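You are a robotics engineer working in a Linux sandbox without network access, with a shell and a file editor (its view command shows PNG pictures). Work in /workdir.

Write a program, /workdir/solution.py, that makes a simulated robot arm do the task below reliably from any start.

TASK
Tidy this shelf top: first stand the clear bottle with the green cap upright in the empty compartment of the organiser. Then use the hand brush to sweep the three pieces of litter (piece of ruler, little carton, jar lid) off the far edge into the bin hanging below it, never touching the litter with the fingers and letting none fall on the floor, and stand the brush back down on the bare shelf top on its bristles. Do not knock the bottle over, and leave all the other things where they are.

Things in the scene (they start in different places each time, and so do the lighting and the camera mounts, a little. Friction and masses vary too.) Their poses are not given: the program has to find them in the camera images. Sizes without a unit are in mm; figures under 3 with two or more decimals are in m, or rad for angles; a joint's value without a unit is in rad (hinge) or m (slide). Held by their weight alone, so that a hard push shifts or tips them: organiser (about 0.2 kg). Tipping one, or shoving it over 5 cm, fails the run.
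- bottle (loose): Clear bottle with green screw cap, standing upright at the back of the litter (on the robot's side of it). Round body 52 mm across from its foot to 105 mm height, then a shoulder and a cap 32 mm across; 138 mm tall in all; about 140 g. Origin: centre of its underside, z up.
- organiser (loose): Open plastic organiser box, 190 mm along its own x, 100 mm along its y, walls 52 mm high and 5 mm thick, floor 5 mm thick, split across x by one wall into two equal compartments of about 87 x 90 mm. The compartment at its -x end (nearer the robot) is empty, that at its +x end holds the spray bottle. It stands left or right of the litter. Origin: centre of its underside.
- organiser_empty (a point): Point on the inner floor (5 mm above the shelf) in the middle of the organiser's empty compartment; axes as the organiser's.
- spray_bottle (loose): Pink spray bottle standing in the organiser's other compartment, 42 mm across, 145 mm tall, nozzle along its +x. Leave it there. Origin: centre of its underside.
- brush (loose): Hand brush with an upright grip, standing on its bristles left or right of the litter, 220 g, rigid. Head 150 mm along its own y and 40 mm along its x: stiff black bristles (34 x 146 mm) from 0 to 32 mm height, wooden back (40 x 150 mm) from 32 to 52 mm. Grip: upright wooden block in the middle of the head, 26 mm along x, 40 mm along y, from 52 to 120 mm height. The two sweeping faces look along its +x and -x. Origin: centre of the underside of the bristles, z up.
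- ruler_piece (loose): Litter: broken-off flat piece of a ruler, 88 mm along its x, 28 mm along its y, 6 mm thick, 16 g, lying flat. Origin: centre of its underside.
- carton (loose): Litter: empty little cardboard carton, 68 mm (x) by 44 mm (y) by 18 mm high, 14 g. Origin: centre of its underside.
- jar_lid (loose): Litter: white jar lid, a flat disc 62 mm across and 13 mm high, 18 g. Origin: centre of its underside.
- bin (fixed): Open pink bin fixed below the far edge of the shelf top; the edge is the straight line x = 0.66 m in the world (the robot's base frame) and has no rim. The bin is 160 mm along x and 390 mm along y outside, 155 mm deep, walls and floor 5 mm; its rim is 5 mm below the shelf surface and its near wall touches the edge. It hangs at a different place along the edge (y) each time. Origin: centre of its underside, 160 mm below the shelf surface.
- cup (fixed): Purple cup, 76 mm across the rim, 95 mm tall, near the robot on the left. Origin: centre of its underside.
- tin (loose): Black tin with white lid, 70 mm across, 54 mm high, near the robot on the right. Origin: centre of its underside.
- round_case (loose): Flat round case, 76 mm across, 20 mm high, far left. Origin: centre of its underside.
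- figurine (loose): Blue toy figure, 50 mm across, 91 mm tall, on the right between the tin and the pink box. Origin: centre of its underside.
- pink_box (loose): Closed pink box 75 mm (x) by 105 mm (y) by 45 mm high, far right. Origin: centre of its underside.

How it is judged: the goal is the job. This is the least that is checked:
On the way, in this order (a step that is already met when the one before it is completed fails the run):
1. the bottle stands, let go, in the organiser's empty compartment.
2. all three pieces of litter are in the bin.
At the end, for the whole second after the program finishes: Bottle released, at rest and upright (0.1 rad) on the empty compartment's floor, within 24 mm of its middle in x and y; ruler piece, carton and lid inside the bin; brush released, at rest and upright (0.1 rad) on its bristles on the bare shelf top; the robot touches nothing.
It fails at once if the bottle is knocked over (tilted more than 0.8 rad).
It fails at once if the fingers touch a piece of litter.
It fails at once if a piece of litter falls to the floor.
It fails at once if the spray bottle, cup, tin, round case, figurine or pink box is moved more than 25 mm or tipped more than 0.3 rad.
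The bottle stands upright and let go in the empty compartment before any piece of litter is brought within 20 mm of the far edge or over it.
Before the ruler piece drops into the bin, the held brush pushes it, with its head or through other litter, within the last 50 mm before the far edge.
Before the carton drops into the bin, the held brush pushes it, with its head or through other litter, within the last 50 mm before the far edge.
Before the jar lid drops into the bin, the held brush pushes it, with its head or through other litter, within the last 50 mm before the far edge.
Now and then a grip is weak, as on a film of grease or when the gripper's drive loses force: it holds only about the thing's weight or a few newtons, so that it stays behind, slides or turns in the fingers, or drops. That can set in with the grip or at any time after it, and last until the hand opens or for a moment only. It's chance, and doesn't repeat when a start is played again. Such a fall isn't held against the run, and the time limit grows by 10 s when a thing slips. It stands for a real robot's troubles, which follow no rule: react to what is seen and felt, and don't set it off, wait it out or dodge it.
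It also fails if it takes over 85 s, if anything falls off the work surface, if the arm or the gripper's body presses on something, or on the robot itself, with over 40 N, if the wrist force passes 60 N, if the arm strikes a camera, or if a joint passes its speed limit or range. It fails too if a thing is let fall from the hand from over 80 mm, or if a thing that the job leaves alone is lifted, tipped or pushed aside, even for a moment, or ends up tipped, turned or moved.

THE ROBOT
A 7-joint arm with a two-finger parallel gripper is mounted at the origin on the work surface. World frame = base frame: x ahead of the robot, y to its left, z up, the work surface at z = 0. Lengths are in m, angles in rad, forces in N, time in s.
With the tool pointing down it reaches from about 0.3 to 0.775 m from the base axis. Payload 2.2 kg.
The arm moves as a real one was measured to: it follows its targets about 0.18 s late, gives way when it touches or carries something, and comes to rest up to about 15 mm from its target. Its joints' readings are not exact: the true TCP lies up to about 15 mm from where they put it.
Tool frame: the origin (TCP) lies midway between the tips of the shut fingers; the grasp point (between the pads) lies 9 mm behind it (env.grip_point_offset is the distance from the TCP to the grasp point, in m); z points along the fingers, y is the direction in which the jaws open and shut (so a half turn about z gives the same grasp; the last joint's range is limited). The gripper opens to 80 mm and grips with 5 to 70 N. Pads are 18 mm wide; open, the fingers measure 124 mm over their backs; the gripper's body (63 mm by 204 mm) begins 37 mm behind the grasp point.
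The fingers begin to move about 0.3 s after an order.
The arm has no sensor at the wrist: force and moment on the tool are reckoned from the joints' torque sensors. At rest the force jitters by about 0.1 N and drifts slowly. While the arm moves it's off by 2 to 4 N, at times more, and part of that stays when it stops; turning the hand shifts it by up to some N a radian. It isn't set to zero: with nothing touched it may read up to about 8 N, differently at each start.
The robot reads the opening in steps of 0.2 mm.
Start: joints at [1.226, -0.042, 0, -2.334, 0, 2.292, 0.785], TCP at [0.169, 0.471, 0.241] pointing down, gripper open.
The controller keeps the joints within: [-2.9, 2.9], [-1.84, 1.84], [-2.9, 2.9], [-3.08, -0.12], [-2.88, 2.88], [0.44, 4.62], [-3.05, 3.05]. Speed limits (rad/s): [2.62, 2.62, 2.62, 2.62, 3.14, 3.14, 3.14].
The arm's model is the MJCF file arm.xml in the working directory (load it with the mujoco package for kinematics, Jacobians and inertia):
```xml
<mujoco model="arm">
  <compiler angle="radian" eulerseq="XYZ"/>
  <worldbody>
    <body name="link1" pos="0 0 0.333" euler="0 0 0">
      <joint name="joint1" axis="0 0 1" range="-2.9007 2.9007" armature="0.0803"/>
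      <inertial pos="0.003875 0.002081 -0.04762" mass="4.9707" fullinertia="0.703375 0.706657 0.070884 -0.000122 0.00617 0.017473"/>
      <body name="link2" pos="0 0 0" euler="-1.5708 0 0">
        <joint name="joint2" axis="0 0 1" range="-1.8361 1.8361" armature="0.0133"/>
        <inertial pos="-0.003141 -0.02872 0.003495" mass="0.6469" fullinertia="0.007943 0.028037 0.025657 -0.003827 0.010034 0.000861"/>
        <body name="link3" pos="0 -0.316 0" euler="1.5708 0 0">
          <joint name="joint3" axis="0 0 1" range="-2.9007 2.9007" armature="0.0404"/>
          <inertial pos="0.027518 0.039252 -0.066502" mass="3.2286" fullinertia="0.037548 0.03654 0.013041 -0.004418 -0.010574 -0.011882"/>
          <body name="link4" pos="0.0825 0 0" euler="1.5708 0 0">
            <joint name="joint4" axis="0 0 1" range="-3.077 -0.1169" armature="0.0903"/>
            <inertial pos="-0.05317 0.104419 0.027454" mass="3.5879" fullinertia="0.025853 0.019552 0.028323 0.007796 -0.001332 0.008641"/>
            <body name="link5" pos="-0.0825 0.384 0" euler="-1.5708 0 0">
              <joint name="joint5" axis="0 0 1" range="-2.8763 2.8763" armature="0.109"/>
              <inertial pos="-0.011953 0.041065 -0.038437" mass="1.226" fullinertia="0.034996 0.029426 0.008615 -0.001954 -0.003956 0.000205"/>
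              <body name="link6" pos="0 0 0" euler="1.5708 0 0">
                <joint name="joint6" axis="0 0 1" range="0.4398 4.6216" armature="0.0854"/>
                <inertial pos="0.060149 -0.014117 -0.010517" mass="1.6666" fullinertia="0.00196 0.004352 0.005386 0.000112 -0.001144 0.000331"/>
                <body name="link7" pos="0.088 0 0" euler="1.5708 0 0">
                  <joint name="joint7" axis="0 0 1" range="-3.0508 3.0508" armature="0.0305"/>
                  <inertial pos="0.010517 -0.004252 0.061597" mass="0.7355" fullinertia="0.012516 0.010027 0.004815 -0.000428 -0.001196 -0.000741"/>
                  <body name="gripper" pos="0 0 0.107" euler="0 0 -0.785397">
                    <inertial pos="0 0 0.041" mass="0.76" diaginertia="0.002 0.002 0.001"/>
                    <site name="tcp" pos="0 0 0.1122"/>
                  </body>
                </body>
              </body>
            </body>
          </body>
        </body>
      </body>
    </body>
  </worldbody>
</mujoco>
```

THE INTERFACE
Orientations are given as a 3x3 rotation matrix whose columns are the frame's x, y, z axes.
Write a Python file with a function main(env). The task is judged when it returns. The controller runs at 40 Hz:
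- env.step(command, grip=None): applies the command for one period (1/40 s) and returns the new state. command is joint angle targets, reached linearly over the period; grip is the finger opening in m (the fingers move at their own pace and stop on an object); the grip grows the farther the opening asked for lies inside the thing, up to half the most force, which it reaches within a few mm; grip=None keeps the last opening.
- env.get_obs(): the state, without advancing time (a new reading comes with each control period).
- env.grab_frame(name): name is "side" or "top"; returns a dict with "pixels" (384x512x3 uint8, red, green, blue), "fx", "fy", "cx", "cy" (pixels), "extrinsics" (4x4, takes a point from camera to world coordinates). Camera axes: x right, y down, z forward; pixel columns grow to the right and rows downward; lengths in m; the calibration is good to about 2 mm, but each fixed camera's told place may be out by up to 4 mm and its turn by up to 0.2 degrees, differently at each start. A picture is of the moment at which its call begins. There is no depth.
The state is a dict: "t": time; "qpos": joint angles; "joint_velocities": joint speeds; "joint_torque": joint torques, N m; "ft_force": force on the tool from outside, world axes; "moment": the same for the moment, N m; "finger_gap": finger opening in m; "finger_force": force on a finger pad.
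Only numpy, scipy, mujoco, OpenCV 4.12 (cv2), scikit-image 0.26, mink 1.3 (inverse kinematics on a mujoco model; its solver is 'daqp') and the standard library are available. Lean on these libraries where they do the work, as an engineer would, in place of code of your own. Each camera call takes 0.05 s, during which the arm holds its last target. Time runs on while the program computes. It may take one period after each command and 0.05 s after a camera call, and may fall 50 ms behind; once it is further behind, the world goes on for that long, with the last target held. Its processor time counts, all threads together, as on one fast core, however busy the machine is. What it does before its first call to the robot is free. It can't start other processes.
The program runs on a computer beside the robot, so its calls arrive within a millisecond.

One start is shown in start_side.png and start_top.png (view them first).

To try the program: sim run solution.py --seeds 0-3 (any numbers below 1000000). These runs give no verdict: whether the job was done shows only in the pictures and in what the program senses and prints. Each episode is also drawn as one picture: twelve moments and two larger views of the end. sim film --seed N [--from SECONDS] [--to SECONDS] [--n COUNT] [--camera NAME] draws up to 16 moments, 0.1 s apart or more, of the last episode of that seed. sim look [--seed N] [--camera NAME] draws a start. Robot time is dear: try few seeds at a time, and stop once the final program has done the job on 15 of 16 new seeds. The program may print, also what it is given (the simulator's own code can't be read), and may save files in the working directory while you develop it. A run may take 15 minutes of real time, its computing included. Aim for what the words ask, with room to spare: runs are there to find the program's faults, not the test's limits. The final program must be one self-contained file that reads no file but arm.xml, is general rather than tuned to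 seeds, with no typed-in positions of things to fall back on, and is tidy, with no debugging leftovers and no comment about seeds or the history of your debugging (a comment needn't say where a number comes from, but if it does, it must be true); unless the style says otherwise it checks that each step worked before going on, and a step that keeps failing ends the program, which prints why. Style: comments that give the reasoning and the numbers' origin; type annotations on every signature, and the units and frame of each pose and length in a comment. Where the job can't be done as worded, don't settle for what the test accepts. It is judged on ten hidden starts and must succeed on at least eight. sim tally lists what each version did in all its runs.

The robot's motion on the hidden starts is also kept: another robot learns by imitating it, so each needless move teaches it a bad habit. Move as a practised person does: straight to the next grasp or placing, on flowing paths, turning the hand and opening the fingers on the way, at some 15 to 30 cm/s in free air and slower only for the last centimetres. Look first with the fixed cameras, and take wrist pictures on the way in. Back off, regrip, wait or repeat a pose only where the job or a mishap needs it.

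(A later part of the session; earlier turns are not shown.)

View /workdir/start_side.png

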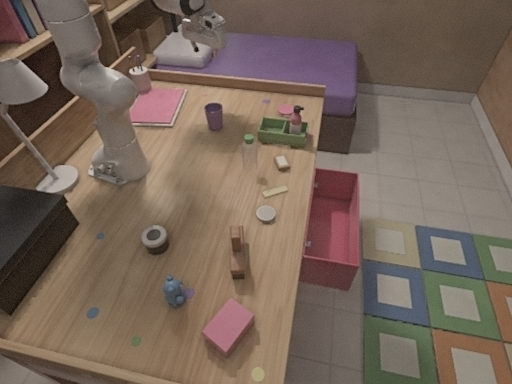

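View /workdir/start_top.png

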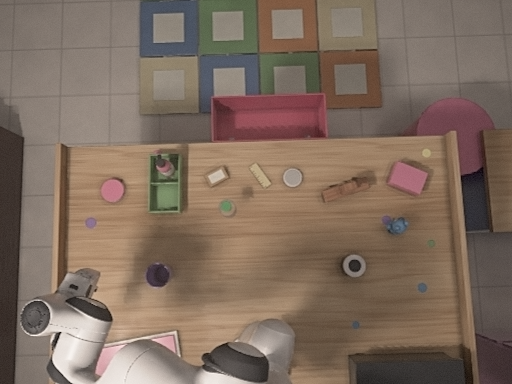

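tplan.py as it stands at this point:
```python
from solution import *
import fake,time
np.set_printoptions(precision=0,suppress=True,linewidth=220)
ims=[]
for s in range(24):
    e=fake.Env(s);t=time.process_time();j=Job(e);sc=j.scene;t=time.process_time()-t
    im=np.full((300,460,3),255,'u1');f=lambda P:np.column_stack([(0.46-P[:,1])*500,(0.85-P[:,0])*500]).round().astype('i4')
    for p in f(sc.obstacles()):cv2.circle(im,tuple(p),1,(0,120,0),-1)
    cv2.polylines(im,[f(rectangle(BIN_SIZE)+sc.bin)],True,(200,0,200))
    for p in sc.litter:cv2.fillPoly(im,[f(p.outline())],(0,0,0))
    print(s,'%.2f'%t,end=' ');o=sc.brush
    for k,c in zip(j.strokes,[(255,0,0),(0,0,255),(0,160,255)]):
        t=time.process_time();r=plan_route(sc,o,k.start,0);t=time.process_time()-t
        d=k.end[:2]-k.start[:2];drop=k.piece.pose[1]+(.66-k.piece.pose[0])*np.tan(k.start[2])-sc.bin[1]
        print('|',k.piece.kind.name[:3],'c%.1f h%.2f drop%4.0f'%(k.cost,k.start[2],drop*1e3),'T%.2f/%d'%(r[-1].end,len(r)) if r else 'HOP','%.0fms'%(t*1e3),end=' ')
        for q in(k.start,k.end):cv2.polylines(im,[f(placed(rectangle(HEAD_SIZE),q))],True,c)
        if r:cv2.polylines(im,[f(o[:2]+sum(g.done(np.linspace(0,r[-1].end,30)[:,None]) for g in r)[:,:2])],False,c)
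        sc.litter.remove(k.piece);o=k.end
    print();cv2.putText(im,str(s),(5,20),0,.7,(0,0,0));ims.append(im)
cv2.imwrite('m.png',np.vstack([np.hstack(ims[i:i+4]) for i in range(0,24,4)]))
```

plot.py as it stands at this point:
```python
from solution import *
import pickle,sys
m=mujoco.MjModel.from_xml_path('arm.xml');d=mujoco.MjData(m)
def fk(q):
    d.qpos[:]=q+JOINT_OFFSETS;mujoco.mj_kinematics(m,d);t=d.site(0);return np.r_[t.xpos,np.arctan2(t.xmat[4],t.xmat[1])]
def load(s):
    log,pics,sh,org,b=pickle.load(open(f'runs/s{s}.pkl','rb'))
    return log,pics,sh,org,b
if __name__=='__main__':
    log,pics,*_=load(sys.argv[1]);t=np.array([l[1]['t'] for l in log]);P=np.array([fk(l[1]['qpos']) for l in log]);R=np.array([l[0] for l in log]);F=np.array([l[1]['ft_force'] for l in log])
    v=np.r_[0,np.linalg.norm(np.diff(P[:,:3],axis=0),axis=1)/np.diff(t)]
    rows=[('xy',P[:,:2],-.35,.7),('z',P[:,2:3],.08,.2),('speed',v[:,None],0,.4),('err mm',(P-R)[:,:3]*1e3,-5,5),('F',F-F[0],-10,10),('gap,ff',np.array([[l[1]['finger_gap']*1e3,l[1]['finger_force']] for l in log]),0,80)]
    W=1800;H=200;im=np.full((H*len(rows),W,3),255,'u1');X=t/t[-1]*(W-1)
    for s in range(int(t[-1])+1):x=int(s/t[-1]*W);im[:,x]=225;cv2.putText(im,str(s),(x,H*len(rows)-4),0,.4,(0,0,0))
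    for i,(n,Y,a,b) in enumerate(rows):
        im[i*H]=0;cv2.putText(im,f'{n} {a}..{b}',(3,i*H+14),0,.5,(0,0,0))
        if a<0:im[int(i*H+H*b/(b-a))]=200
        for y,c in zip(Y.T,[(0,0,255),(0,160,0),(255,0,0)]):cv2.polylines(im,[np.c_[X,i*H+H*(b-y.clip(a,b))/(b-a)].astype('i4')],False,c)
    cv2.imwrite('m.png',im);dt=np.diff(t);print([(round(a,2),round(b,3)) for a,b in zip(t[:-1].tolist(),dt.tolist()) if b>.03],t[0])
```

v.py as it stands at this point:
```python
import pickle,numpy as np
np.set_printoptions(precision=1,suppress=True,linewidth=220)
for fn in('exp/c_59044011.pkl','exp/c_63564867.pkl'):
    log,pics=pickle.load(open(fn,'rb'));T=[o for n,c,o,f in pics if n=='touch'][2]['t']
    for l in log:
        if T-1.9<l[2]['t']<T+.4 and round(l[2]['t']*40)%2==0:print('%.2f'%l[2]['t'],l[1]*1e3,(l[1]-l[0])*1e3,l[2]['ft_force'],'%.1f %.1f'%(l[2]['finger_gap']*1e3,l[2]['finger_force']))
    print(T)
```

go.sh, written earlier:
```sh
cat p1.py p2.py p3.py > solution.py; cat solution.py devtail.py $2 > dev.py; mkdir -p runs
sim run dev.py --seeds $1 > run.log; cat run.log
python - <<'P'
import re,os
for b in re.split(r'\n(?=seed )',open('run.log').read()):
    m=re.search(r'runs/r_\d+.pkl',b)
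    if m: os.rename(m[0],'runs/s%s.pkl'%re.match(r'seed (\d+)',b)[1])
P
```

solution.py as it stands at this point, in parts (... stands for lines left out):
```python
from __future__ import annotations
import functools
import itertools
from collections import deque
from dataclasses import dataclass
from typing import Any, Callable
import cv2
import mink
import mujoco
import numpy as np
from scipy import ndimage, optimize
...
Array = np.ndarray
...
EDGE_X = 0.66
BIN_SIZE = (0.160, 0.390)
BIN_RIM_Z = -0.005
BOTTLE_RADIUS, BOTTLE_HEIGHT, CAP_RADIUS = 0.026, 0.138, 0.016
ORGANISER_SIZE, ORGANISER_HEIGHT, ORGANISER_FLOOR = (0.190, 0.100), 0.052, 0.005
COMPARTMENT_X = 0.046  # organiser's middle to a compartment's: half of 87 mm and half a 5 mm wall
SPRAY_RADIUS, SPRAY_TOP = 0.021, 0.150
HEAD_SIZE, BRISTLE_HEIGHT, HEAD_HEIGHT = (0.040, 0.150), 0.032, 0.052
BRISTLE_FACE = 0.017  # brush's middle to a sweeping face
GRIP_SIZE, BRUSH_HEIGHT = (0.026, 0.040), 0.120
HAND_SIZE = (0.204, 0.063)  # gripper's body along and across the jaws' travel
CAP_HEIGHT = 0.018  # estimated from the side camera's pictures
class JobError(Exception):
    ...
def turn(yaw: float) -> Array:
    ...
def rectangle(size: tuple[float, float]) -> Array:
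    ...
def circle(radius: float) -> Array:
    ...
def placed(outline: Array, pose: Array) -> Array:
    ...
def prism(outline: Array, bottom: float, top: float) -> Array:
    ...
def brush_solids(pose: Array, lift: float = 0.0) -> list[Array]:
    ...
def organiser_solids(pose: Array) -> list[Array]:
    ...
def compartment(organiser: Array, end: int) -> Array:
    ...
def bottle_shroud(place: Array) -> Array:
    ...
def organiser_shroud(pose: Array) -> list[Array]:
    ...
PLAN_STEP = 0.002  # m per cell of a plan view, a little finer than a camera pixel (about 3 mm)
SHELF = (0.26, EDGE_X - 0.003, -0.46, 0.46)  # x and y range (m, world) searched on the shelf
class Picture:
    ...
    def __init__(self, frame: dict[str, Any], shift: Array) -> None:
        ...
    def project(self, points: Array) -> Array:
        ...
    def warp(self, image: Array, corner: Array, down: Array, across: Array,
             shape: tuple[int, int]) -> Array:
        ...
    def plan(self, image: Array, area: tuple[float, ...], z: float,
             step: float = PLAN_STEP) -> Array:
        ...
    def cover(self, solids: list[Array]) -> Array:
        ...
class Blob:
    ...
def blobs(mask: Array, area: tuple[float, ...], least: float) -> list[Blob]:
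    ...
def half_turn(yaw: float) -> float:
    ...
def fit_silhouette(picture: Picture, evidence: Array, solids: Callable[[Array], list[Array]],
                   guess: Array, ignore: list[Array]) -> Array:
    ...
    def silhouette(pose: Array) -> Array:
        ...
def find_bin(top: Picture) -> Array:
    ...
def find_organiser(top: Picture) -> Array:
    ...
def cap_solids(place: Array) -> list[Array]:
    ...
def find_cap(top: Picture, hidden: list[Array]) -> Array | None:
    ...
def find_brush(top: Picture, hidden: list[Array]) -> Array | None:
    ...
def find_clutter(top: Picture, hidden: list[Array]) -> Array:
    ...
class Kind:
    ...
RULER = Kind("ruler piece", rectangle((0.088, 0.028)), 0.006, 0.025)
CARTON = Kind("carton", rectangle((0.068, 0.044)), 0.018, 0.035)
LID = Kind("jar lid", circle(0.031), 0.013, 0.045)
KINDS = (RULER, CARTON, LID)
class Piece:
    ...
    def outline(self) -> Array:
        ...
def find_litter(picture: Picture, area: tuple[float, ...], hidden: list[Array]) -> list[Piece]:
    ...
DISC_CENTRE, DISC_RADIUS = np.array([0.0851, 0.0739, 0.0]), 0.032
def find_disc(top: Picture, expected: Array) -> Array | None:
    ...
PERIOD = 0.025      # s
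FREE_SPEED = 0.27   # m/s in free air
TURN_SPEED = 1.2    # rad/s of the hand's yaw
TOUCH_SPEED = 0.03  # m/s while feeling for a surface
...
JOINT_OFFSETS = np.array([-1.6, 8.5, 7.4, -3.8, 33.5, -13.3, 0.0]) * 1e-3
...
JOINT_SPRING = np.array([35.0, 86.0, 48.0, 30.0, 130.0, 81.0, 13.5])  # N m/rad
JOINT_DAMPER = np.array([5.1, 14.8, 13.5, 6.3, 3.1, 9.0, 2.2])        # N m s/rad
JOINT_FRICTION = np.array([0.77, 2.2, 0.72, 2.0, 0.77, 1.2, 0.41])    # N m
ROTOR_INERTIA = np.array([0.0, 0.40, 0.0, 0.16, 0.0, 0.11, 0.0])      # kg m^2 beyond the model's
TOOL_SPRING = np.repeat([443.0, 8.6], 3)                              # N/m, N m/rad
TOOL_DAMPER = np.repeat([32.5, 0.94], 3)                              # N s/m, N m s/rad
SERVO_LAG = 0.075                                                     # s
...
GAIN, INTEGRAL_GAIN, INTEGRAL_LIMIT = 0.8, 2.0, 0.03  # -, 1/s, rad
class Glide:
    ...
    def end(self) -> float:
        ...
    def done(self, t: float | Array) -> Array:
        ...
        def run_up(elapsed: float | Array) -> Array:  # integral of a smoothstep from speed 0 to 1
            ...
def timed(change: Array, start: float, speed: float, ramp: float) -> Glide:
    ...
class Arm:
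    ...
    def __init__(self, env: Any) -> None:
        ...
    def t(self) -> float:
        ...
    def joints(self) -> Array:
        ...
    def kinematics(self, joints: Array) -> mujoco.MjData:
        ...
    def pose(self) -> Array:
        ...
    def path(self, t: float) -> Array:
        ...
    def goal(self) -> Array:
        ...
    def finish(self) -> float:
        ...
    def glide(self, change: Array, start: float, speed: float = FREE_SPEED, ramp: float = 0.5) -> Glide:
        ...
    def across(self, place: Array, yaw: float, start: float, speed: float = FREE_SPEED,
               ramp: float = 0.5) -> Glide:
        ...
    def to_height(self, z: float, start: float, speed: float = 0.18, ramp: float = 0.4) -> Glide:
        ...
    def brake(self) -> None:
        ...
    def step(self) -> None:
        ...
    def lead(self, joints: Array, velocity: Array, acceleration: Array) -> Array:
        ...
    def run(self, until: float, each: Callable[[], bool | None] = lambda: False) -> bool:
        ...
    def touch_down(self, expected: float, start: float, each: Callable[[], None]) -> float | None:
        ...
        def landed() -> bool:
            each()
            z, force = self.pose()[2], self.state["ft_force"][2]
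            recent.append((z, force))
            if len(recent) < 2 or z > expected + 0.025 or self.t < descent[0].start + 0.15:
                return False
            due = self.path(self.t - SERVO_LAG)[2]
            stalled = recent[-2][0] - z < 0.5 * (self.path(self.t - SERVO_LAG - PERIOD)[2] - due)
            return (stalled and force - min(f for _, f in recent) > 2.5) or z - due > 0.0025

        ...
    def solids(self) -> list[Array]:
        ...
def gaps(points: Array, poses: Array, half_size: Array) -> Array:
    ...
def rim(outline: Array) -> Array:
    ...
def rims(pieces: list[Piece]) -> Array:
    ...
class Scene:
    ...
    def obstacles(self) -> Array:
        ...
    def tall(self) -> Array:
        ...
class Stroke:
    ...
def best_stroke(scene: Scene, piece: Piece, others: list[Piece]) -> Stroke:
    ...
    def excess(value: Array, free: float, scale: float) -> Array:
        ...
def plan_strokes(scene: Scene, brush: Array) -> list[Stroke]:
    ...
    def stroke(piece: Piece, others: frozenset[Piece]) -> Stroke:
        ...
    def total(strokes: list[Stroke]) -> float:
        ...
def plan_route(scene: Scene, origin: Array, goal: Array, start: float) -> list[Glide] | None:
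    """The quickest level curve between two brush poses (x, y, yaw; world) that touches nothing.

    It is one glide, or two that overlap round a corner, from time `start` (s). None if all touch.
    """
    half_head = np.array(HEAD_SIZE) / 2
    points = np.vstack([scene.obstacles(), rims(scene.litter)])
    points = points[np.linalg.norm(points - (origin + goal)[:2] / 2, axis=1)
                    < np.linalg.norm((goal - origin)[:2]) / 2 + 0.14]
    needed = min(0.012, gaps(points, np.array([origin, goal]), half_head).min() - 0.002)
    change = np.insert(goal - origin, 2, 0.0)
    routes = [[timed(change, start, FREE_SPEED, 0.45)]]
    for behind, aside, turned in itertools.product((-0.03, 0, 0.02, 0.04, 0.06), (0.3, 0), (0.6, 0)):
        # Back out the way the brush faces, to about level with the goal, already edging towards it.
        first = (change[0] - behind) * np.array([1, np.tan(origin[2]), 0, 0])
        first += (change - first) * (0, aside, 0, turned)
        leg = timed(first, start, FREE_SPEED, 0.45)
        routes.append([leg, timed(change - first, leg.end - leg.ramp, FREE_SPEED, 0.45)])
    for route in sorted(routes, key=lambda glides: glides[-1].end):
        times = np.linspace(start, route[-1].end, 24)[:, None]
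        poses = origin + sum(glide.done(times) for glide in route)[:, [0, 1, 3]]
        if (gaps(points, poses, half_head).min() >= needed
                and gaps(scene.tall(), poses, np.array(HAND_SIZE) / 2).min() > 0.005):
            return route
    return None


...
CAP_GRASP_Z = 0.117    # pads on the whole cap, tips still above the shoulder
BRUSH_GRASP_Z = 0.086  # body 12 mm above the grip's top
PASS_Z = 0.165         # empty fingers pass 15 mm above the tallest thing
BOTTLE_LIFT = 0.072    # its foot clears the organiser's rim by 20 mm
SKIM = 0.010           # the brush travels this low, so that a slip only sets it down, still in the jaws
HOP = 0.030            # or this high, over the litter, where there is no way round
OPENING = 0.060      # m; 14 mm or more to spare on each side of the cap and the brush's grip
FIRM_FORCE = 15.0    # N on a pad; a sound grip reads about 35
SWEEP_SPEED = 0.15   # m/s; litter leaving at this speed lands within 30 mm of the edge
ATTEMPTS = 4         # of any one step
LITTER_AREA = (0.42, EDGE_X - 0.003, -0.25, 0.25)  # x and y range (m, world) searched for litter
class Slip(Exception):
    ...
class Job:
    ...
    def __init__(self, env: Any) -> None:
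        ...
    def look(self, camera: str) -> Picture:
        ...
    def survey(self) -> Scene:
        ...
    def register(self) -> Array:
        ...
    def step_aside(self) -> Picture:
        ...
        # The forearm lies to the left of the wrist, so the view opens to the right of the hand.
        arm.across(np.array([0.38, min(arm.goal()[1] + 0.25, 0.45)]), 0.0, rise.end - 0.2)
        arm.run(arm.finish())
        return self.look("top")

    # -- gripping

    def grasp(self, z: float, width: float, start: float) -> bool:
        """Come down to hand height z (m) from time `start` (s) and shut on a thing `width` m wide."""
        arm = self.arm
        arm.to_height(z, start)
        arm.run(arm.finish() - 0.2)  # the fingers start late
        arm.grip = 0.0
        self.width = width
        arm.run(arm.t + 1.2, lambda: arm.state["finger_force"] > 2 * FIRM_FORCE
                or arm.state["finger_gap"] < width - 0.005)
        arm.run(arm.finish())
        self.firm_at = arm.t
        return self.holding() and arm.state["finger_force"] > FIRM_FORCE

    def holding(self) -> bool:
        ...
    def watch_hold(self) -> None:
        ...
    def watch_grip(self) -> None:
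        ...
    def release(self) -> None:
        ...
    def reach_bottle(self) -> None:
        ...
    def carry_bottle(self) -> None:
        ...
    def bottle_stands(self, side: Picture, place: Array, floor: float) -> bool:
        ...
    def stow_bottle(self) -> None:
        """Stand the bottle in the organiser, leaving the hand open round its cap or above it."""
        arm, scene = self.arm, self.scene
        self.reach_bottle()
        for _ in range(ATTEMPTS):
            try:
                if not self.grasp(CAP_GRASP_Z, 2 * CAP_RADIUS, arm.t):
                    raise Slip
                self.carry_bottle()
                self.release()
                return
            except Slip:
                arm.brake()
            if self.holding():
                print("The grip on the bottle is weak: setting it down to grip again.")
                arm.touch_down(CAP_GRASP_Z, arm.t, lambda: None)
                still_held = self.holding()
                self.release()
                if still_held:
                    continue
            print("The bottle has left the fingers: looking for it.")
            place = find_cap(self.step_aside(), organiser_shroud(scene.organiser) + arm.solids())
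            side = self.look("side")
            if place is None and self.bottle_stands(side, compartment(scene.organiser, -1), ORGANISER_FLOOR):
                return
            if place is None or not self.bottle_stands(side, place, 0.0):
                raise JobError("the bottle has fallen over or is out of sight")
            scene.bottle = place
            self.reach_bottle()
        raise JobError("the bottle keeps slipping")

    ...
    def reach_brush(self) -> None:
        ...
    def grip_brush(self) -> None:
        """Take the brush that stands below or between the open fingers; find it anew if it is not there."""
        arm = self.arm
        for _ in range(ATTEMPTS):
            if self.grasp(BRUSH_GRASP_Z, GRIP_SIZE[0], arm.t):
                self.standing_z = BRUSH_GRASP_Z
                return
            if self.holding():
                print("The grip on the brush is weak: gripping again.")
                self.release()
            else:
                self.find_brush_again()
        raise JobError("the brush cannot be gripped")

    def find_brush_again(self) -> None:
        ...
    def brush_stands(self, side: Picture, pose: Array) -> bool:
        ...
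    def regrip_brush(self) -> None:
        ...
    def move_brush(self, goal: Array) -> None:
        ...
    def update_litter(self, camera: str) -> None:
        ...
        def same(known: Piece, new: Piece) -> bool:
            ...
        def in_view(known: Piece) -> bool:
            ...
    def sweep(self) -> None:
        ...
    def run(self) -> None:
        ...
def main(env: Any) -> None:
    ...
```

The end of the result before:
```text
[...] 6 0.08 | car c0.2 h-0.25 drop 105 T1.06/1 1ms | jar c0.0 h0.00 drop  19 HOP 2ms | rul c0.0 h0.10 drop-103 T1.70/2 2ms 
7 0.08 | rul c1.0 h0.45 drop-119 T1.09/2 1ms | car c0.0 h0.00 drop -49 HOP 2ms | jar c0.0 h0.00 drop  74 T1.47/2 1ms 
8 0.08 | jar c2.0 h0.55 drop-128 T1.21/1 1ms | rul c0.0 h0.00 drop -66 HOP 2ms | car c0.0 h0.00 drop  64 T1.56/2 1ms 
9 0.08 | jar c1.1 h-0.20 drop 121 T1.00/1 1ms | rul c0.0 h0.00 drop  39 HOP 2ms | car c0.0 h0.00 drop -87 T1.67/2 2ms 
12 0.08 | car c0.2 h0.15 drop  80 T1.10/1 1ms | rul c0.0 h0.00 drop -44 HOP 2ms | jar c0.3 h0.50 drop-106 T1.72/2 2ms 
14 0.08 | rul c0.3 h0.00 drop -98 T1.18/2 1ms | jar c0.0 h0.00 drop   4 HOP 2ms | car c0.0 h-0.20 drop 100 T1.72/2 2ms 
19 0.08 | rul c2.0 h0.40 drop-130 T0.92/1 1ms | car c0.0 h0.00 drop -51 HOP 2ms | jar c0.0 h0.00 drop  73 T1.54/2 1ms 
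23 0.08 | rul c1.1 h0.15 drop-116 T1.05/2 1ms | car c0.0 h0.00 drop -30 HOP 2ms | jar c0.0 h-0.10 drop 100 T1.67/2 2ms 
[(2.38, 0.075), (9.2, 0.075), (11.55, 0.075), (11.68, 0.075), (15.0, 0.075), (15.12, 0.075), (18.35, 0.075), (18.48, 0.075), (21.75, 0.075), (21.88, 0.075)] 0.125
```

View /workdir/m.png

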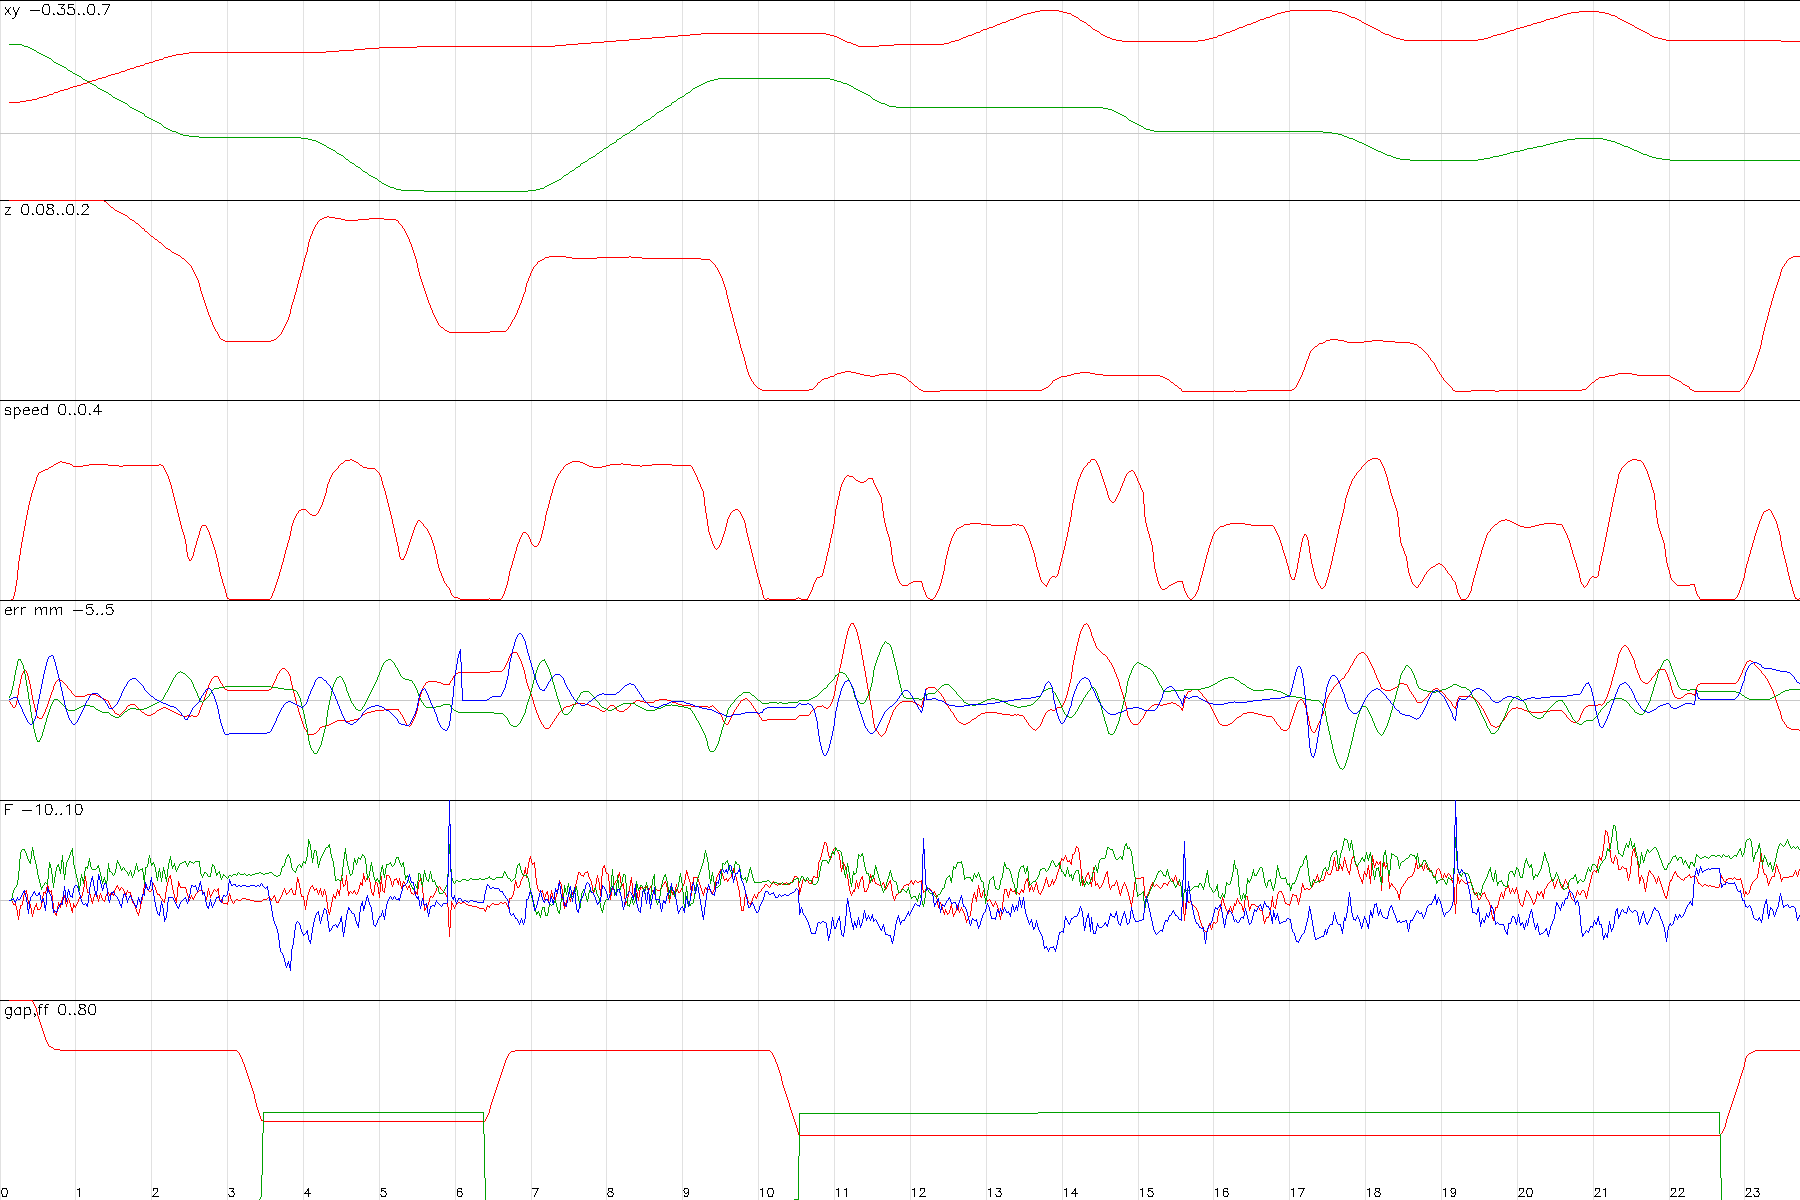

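```bash
cd /workdir; python - <<'E'
s=open('p3.py').read()
s=s.replace("needed = min(0.012, gaps","needed = min(0.008, gaps")
s=s.replace('''    def grasp(self, z: float, width: float, start: float) -> bool:
        """Come down to hand height z (m) from time `start` (s) and shut on a thing `width` m wide."""
        arm = self.arm
        arm.to_height(z, start)
        arm.run(arm.finish() - 0.2)  # the fingers start late
''','''    def grasp(self, z: float, width: float) -> bool:
        """Come down to hand height z (m) and shut on a thing `width` m wide; whether it is held firmly."""
        arm = self.arm
        if abs(arm.goal()[2] - z) > 0.002:
            arm.to_height(z, arm.t)
        arm.run(arm.finish() - 0.35)  # the fingers start 0.3 s late
''')
s=s.replace("2 * CAP_RADIUS, arm.t)","2 * CAP_RADIUS)").replace("GRIP_SIZE[0], arm.t)","GRIP_SIZE[0])")
s=s.replace('''    for behind, aside, turned in itertools.product((-0.03, 0, 0.02, 0.04, 0.06), (0.3, 0), (0.6, 0)):
''','''    for behind, (aside, turned), overlap in itertools.product(
            (-0.03, 0, 0.02, 0.04, 0.06), ((0.3, 0.6), (0.3, 0), (0, 0.6), (0, 0)), (0.45, 0.3)):
''').replace("leg.end - leg.ramp, FREE","leg.end - overlap, FREE")
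open('p3.py','w').write(s)
s=open('p2.py').read()
s=s.replace('''            return (stalled and force - min(f for _, f in recent) > 2.5) or z - due > 0.0025
''','''            jump = max(force, recent[-2][1]) - min(f for _, f in recent)
            return (stalled and jump > 2.5) or z - due > 0.0025
''')
open('p2.py','w').write(s)
E
cat p1.py p2.py p3.py > solution.py; OMP_NUM_THREADS=1 python tplan.py | grep HOP; bash go.sh 7-12 | grep -v "drawn"
cat > ends.py <<'E'
from plot import *
ims=[]
for s in sys.argv[1:]:
    log,pics,sh,org,b=load(s);top,side=pics[-2][2],pics[-1][2]
    T=Picture(top,sh['top']);u=T.project(np.array([.6,0,0])).astype(int);a=top['pixels'][u[1]-80:u[1]+80,u[0]-130:u[0]+130];c=side['pixels'][110:270,200:380]
    im=cv2.resize(np.hstack([a,c]),None,fx=2,fy=2,interpolation=cv2.INTER_CUBIC);cv2.putText(im,s,(5,25),0,.8,(255,255,255),2);ims.append(im)
    ff=np.array([l[1]['finger_force'] for l in log]);g=np.array([-1 if l[3] is None else l[3] for l in log]);t=np.array([l[1]['t'] for l in log])
    held=(g==0)&(np.convolve(g==0,np.ones(32))[:len(g)]>=32)
    print(s,'low force at',t[held&(ff<28)].round(2)[:40],ff[held&(ff<28)].round(1)[:40])
if len(ims)%2:ims.append(ims[0]*0)
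cv2.imwrite('m.png',np.vstack([np.hstack(ims[i:i+2]) for i in range(0,len(ims),2)])[...,::-1])
E
python ends.py 0 1 7 8 9 10 11 12
```

View /workdir/m.png

```text
8 0.10 | jar c2.0 h0.55 drop-128 T1.21/1 1ms | rul c0.0 h0.00 drop -66 HOP 4ms | car c0.0 h0.00 drop  64 T1.56/2 2ms 
seed 7: ran (9.85 s)
  peaks (forces smoothed over 0.04 s; joint_speed as a share of its limit): {'wrist_N': 4.39, 'joint_speed': 0.27}
  printed:
    [8.45] Stopped: the bottle does not stand in the organiser.
    touch 5.3:-1.3 shifts {'top': array([1.1, 1.1]), 'side': array([ 2.4, -0.7])}
    runs/r_68238524.pkl
seed 8: ran (24.67 s)
  peaks (forces smoothed over 0.04 s; joint_speed as a share of its limit): {'wrist_N': 7.84, 'joint_speed': 0.39}
  printed:
    [23.27] Done: bottle in the organiser, no litter left on the shelf, brush standing.
    touch 5.6:-1.3 11.7:-0.6 15.4:-0.3 19.0:0.1 21.9:-0.1 shifts {'top': array([-1.2,  1.1]), 'side': array([-0.5,  5.4])}
    runs/r_58323259.pkl
seed 9: ran (24.15 s)
  peaks (forces smoothed over 0.04 s; joint_speed as a share of its limit): {'wrist_N': 6.94, 'joint_speed': 0.39}
  printed:
    [22.75] Done: bottle in the organiser, no litter left on the shelf, brush standing.
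    touch 5.9:-1.1 11.7:-0.6 15.0:-0.1 18.3:0.0 21.4:-0.1 shifts {'top': array([-5.9, -2.3]), 'side': array([ 2.9, -1.7])}
    runs/r_65953045.pkl
seed 10: ran (10.4 s)
  peaks (forces smoothed over 0.04 s; joint_speed as a share of its limit): {'wrist_N': 5.04, 'joint_speed': 0.28}
  printed:
    [9.00] Stopped: the bottle does not stand in the organiser.
    touch 5.8:-1.2 shifts {'top': array([-1.1,  0.8]), 'side': array([ 0.2, -5.7])}
    runs/r_61629359.pkl
seed 11: ran (23.62 s)
  peaks (forces smoothed over 0.04 s; joint_speed as a share of its limit): {'wrist_N': 10.09, 'joint_speed': 0.39}
  printed:
    [22.23] Done: bottle in the organiser, no litter left on the shelf, brush standing.
    touch 5.6:6.7 11.2:-0.7 14.6:-0.2 17.9:-0.0 20.8:0.0 shifts {'top': array([ 3.7, -0.9]), 'side': array([-1.1, -2. ])}
    runs/r_68313445.pkl
seed 12: ran (24.57 s)
  peaks (forces smoothed over 0.04 s; joint_speed as a share of its limit): {'wrist_N': 6.15, 'joint_speed': 0.53}
  printed:
    [23.18] Done: bottle in the organiser, no litter left on the shelf, brush standing.
    touch 5.8:-1.5 11.6:-0.6 15.1:-0.2 18.8:0.0 21.8:-0.1 shifts {'top': array([-1.2, -1.6]), 'side': array([ 3.8, -0.4])}
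    runs/r_67955644.pkl
6 run
0 low force at [] []
1 low force at [] []
7 low force at [] []
8 low force at [] []
9 low force at [] []
10 low force at [] []
11 low force at [3.38 3.4  3.42 3.45 3.48 3.5  3.52 3.55 3.58 3.6  3.62 3.65 3.68 3.7
 3.72 3.75 3.78 3.8 ] [26.8 22.7 21.4 21.  20.8 20.8 20.8 20.8 20.8 20.8 20.8 20.8 20.8 20.8
 20.8 20.8 20.8 20.8]
12 low force at [] []
```

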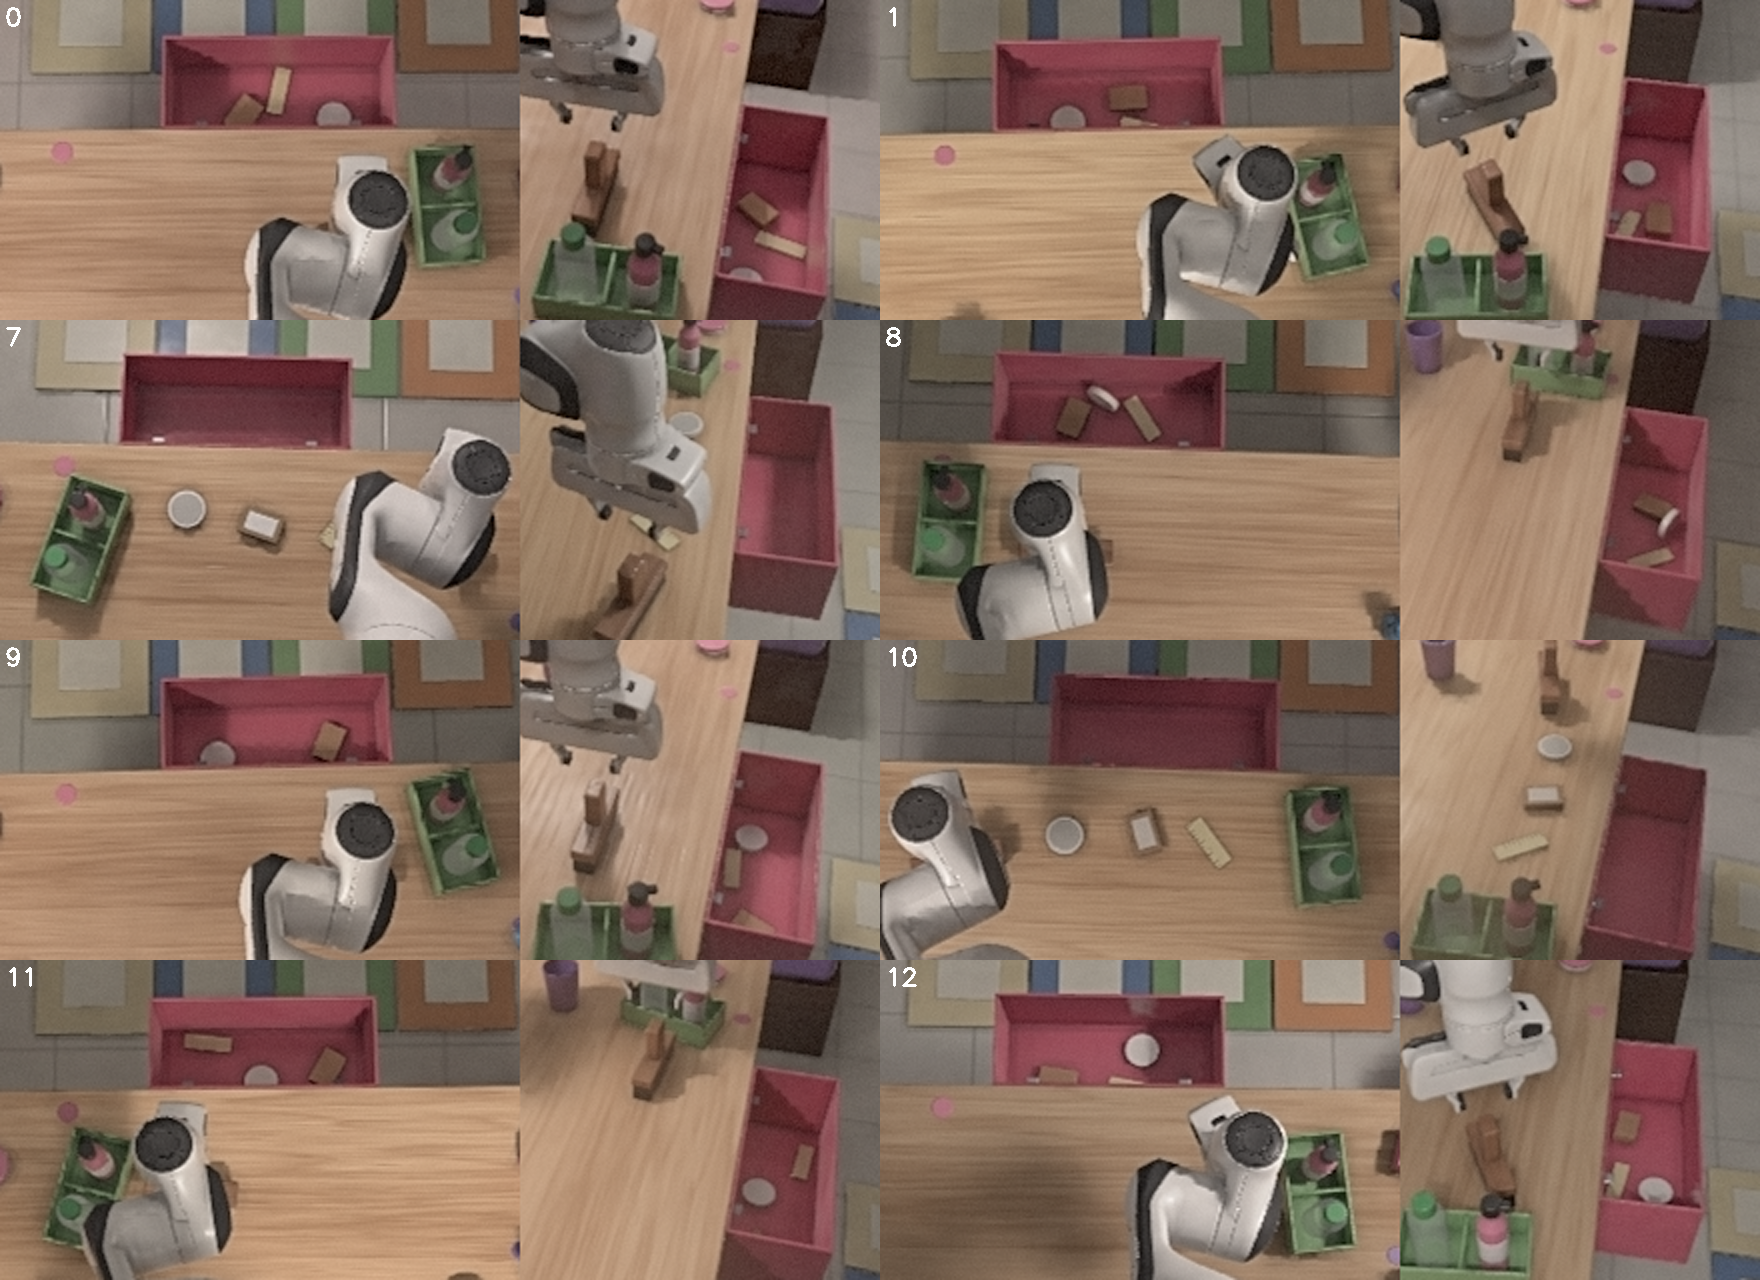

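```bash
cd /workdir; cat > v.py <<'E'
from plot import *
np.set_printoptions(precision=1,suppress=True,linewidth=220)
log,*_=load(11)
for l in log:
    o=l[1]
    if 2.8<o['t']<6.2 and round(o['t']*40)%3==0:print('%.2f'%o['t'],fk(o['qpos'])*1e3,o['ft_force'],'%.1f %.1f'%(o['finger_gap']*1e3,o['finger_force']))
cols=[]
for s in(0,1,7,8,9,10,11,12):
    log,pics,sh,org,b=load(s);c=compartment(org,-1);A=tuple(np.repeat(c,2)+[-.06,.06]*2);r=[]
    for f in(pics[0][2],pics[-2][2]):
        T=Picture(f,sh['top']);pl=lambda i:T.plan(i,A,.134,.00055)[::-1,::-1]
        r+=[pl(f['pixels'])[...,::-1]]+[np.repeat(x[...,None],3,2).clip(0,255) for x in(255+pl(T.red)*400,128+pl(T.blue)*500)]
    cols.append(np.vstack(r))
cv2.imwrite('m.png',np.hstack(cols).astype('u1'))
E
python v.py
```

View /workdir/m.png

```text
2.85 [440.8   2.3 119.1  -9.8] [-0.9  1.  -0.2] 60.0 0.0
2.92 [440.5   2.3 115.9  -9.8] [-0.4  0.9  0.5] 57.8 0.0
3.00 [440.3   2.3 115.5  -9.8] [0.3 1.  1.7] 51.6 0.0
3.08 [440.3   2.3 115.5  -9.8] [-0.1  1.1  1. ] 44.2 0.0
3.15 [440.3   2.3 115.5  -9.8] [-0.4  1.1  1. ] 36.8 0.0
3.23 [440.3   2.3 115.5  -9.6] [-0.3  1.   1.3] 31.4 35.0
3.30 [440.3   2.4 115.6  -8.9] [-0.2  0.9  0.2] 31.4 35.0
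3.38 [440.6   2.3 116.2  -7.7] [-0.6  1.5 -2.4] 31.4 26.8
3.45 [441.1   2.3 119.2  -6.2] [ 0.4  2.1 -3.7] 31.6 21.0
3.52 [441.1   2.3 125.4  -4.6] [-1.2  1.1 -4.3] 31.6 20.8
3.60 [440.5   2.2 135.2  -3.3] [-0.8 -0.9 -5. ] 31.6 20.8
3.67 [439.5   2.1 147.7  -2.8] [-1.5  1.2 -4.9] 31.6 20.8
3.75 [438.7   2.6 161.3  -1.7] [-0.2  0.8 -4.7] 31.4 20.8
3.83 [438.4   5.6 173.7   4.2] [ 0.4 -1.9 -3.8] 31.2 35.1
3.90 [438.5  12.9 183.    7.5] [-2.3 -1.5 -2.9] 31.2 35.0
3.98 [438.8  25.2 188.2   5.5] [-0.7 -1.3 -0.5] 31.2 35.0
4.05 [438.9  41.9 189.7   1.9] [-2.2 -1.9 -2.1] 31.2 35.0
4.12 [438.7  61.3 189.3  -0.9] [-2.  -0.7 -1.5] 31.2 35.0
4.20 [438.4  81.5 188.5  -2.1] [-1.4  0.3 -3.5] 31.2 35.0
4.28 [438.2 101.8 187.8  -1.8] [-1.1  0.8 -4. ] 31.2 35.0
4.35 [438.1 122.1 187.6  -1.2] [-0.3 -1.7 -3.8] 31.2 35.0
4.42 [438.1 142.4 187.9  -0.8] [-0.7 -1.  -3.5] 31.2 35.0
4.50 [438.1 162.8 188.3  -0.6] [-0.9  0.1 -3. ] 31.2 35.0
4.58 [438.  183.1 188.7  -0.5] [-0.9 -1.2 -3.7] 31.2 35.0
4.65 [437.7 203.3 188.8  -0.3] [ 0.7 -0.3 -3.3] 31.2 35.0
4.72 [437.4 223.5 188.7  -0.1] [ 0.9 -0.9 -3.6] 31.2 35.0
4.80 [437.2 243.3 188.4  -0.2] [-0.7  1.7 -3.1] 31.2 35.0
4.88 [437.1 261.  188.2  -0.1] [-0.1  0.9 -2.6] 31.2 35.0
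4.95 [437.2 275.5 188.1   0.7] [-0.7  0.8 -4.5] 31.2 35.0
5.03 [437.2 286.  187.4   2.2] [-1.3  1.  -3. ] 31.2 35.0
5.10 [436.8 292.2 184.6   4. ] [-2.4  0.3 -1.3] 31.2 35.0
5.17 [436.  294.7 178.5   5.9] [-1.2  0.2 -0.7] 31.2 35.0
5.25 [436.2 295.4 169.1   6.7] [-1.1  0.6 -0.2] 31.2 35.0
5.33 [437.  296.  157.6   6.7] [-2.9  0.8 -3.2] 31.2 35.0
5.40 [437.8 296.5 146.1   6.6] [-1.4  1.7 -1.4] 31.2 35.0
5.47 [437.9 296.7 135.9   6.6] [-1.7  0.3 -2.6] 31.2 35.0
5.55 [438.2 296.8 128.7   6.5] [-2.8 -1.6 16.7] 31.2 35.0
5.62 [439.2 297.2 128.6   6.1] [-2.4  0.   0.7] 31.2 35.0
5.70 [439.2 297.2 128.6   6.1] [-2.2 -0.3  1. ] 31.2 35.0
5.78 [439.2 297.2 128.6   6.1] [-2.  -0.4  0.9] 31.2 35.0
5.85 [439.2 297.2 128.6   6.1] [-1.8 -0.6  0.7] 31.2 35.0
5.92 [439.2 297.2 128.6   6.1] [-1.3 -0.4 -0. ] 33.4 0.0
6.00 [439.2 297.2 128.6   6.1] [-1.3 -0.4  0.1] 39.8 0.0
6.08 [439.2 297.2 128.6   6. ] [-1.3 -0.4  0.1] 47.0 0.0
6.15 [439.  297.1 128.9   5.4] [-1.5  0.  -0.4] 54.4 0.0
```

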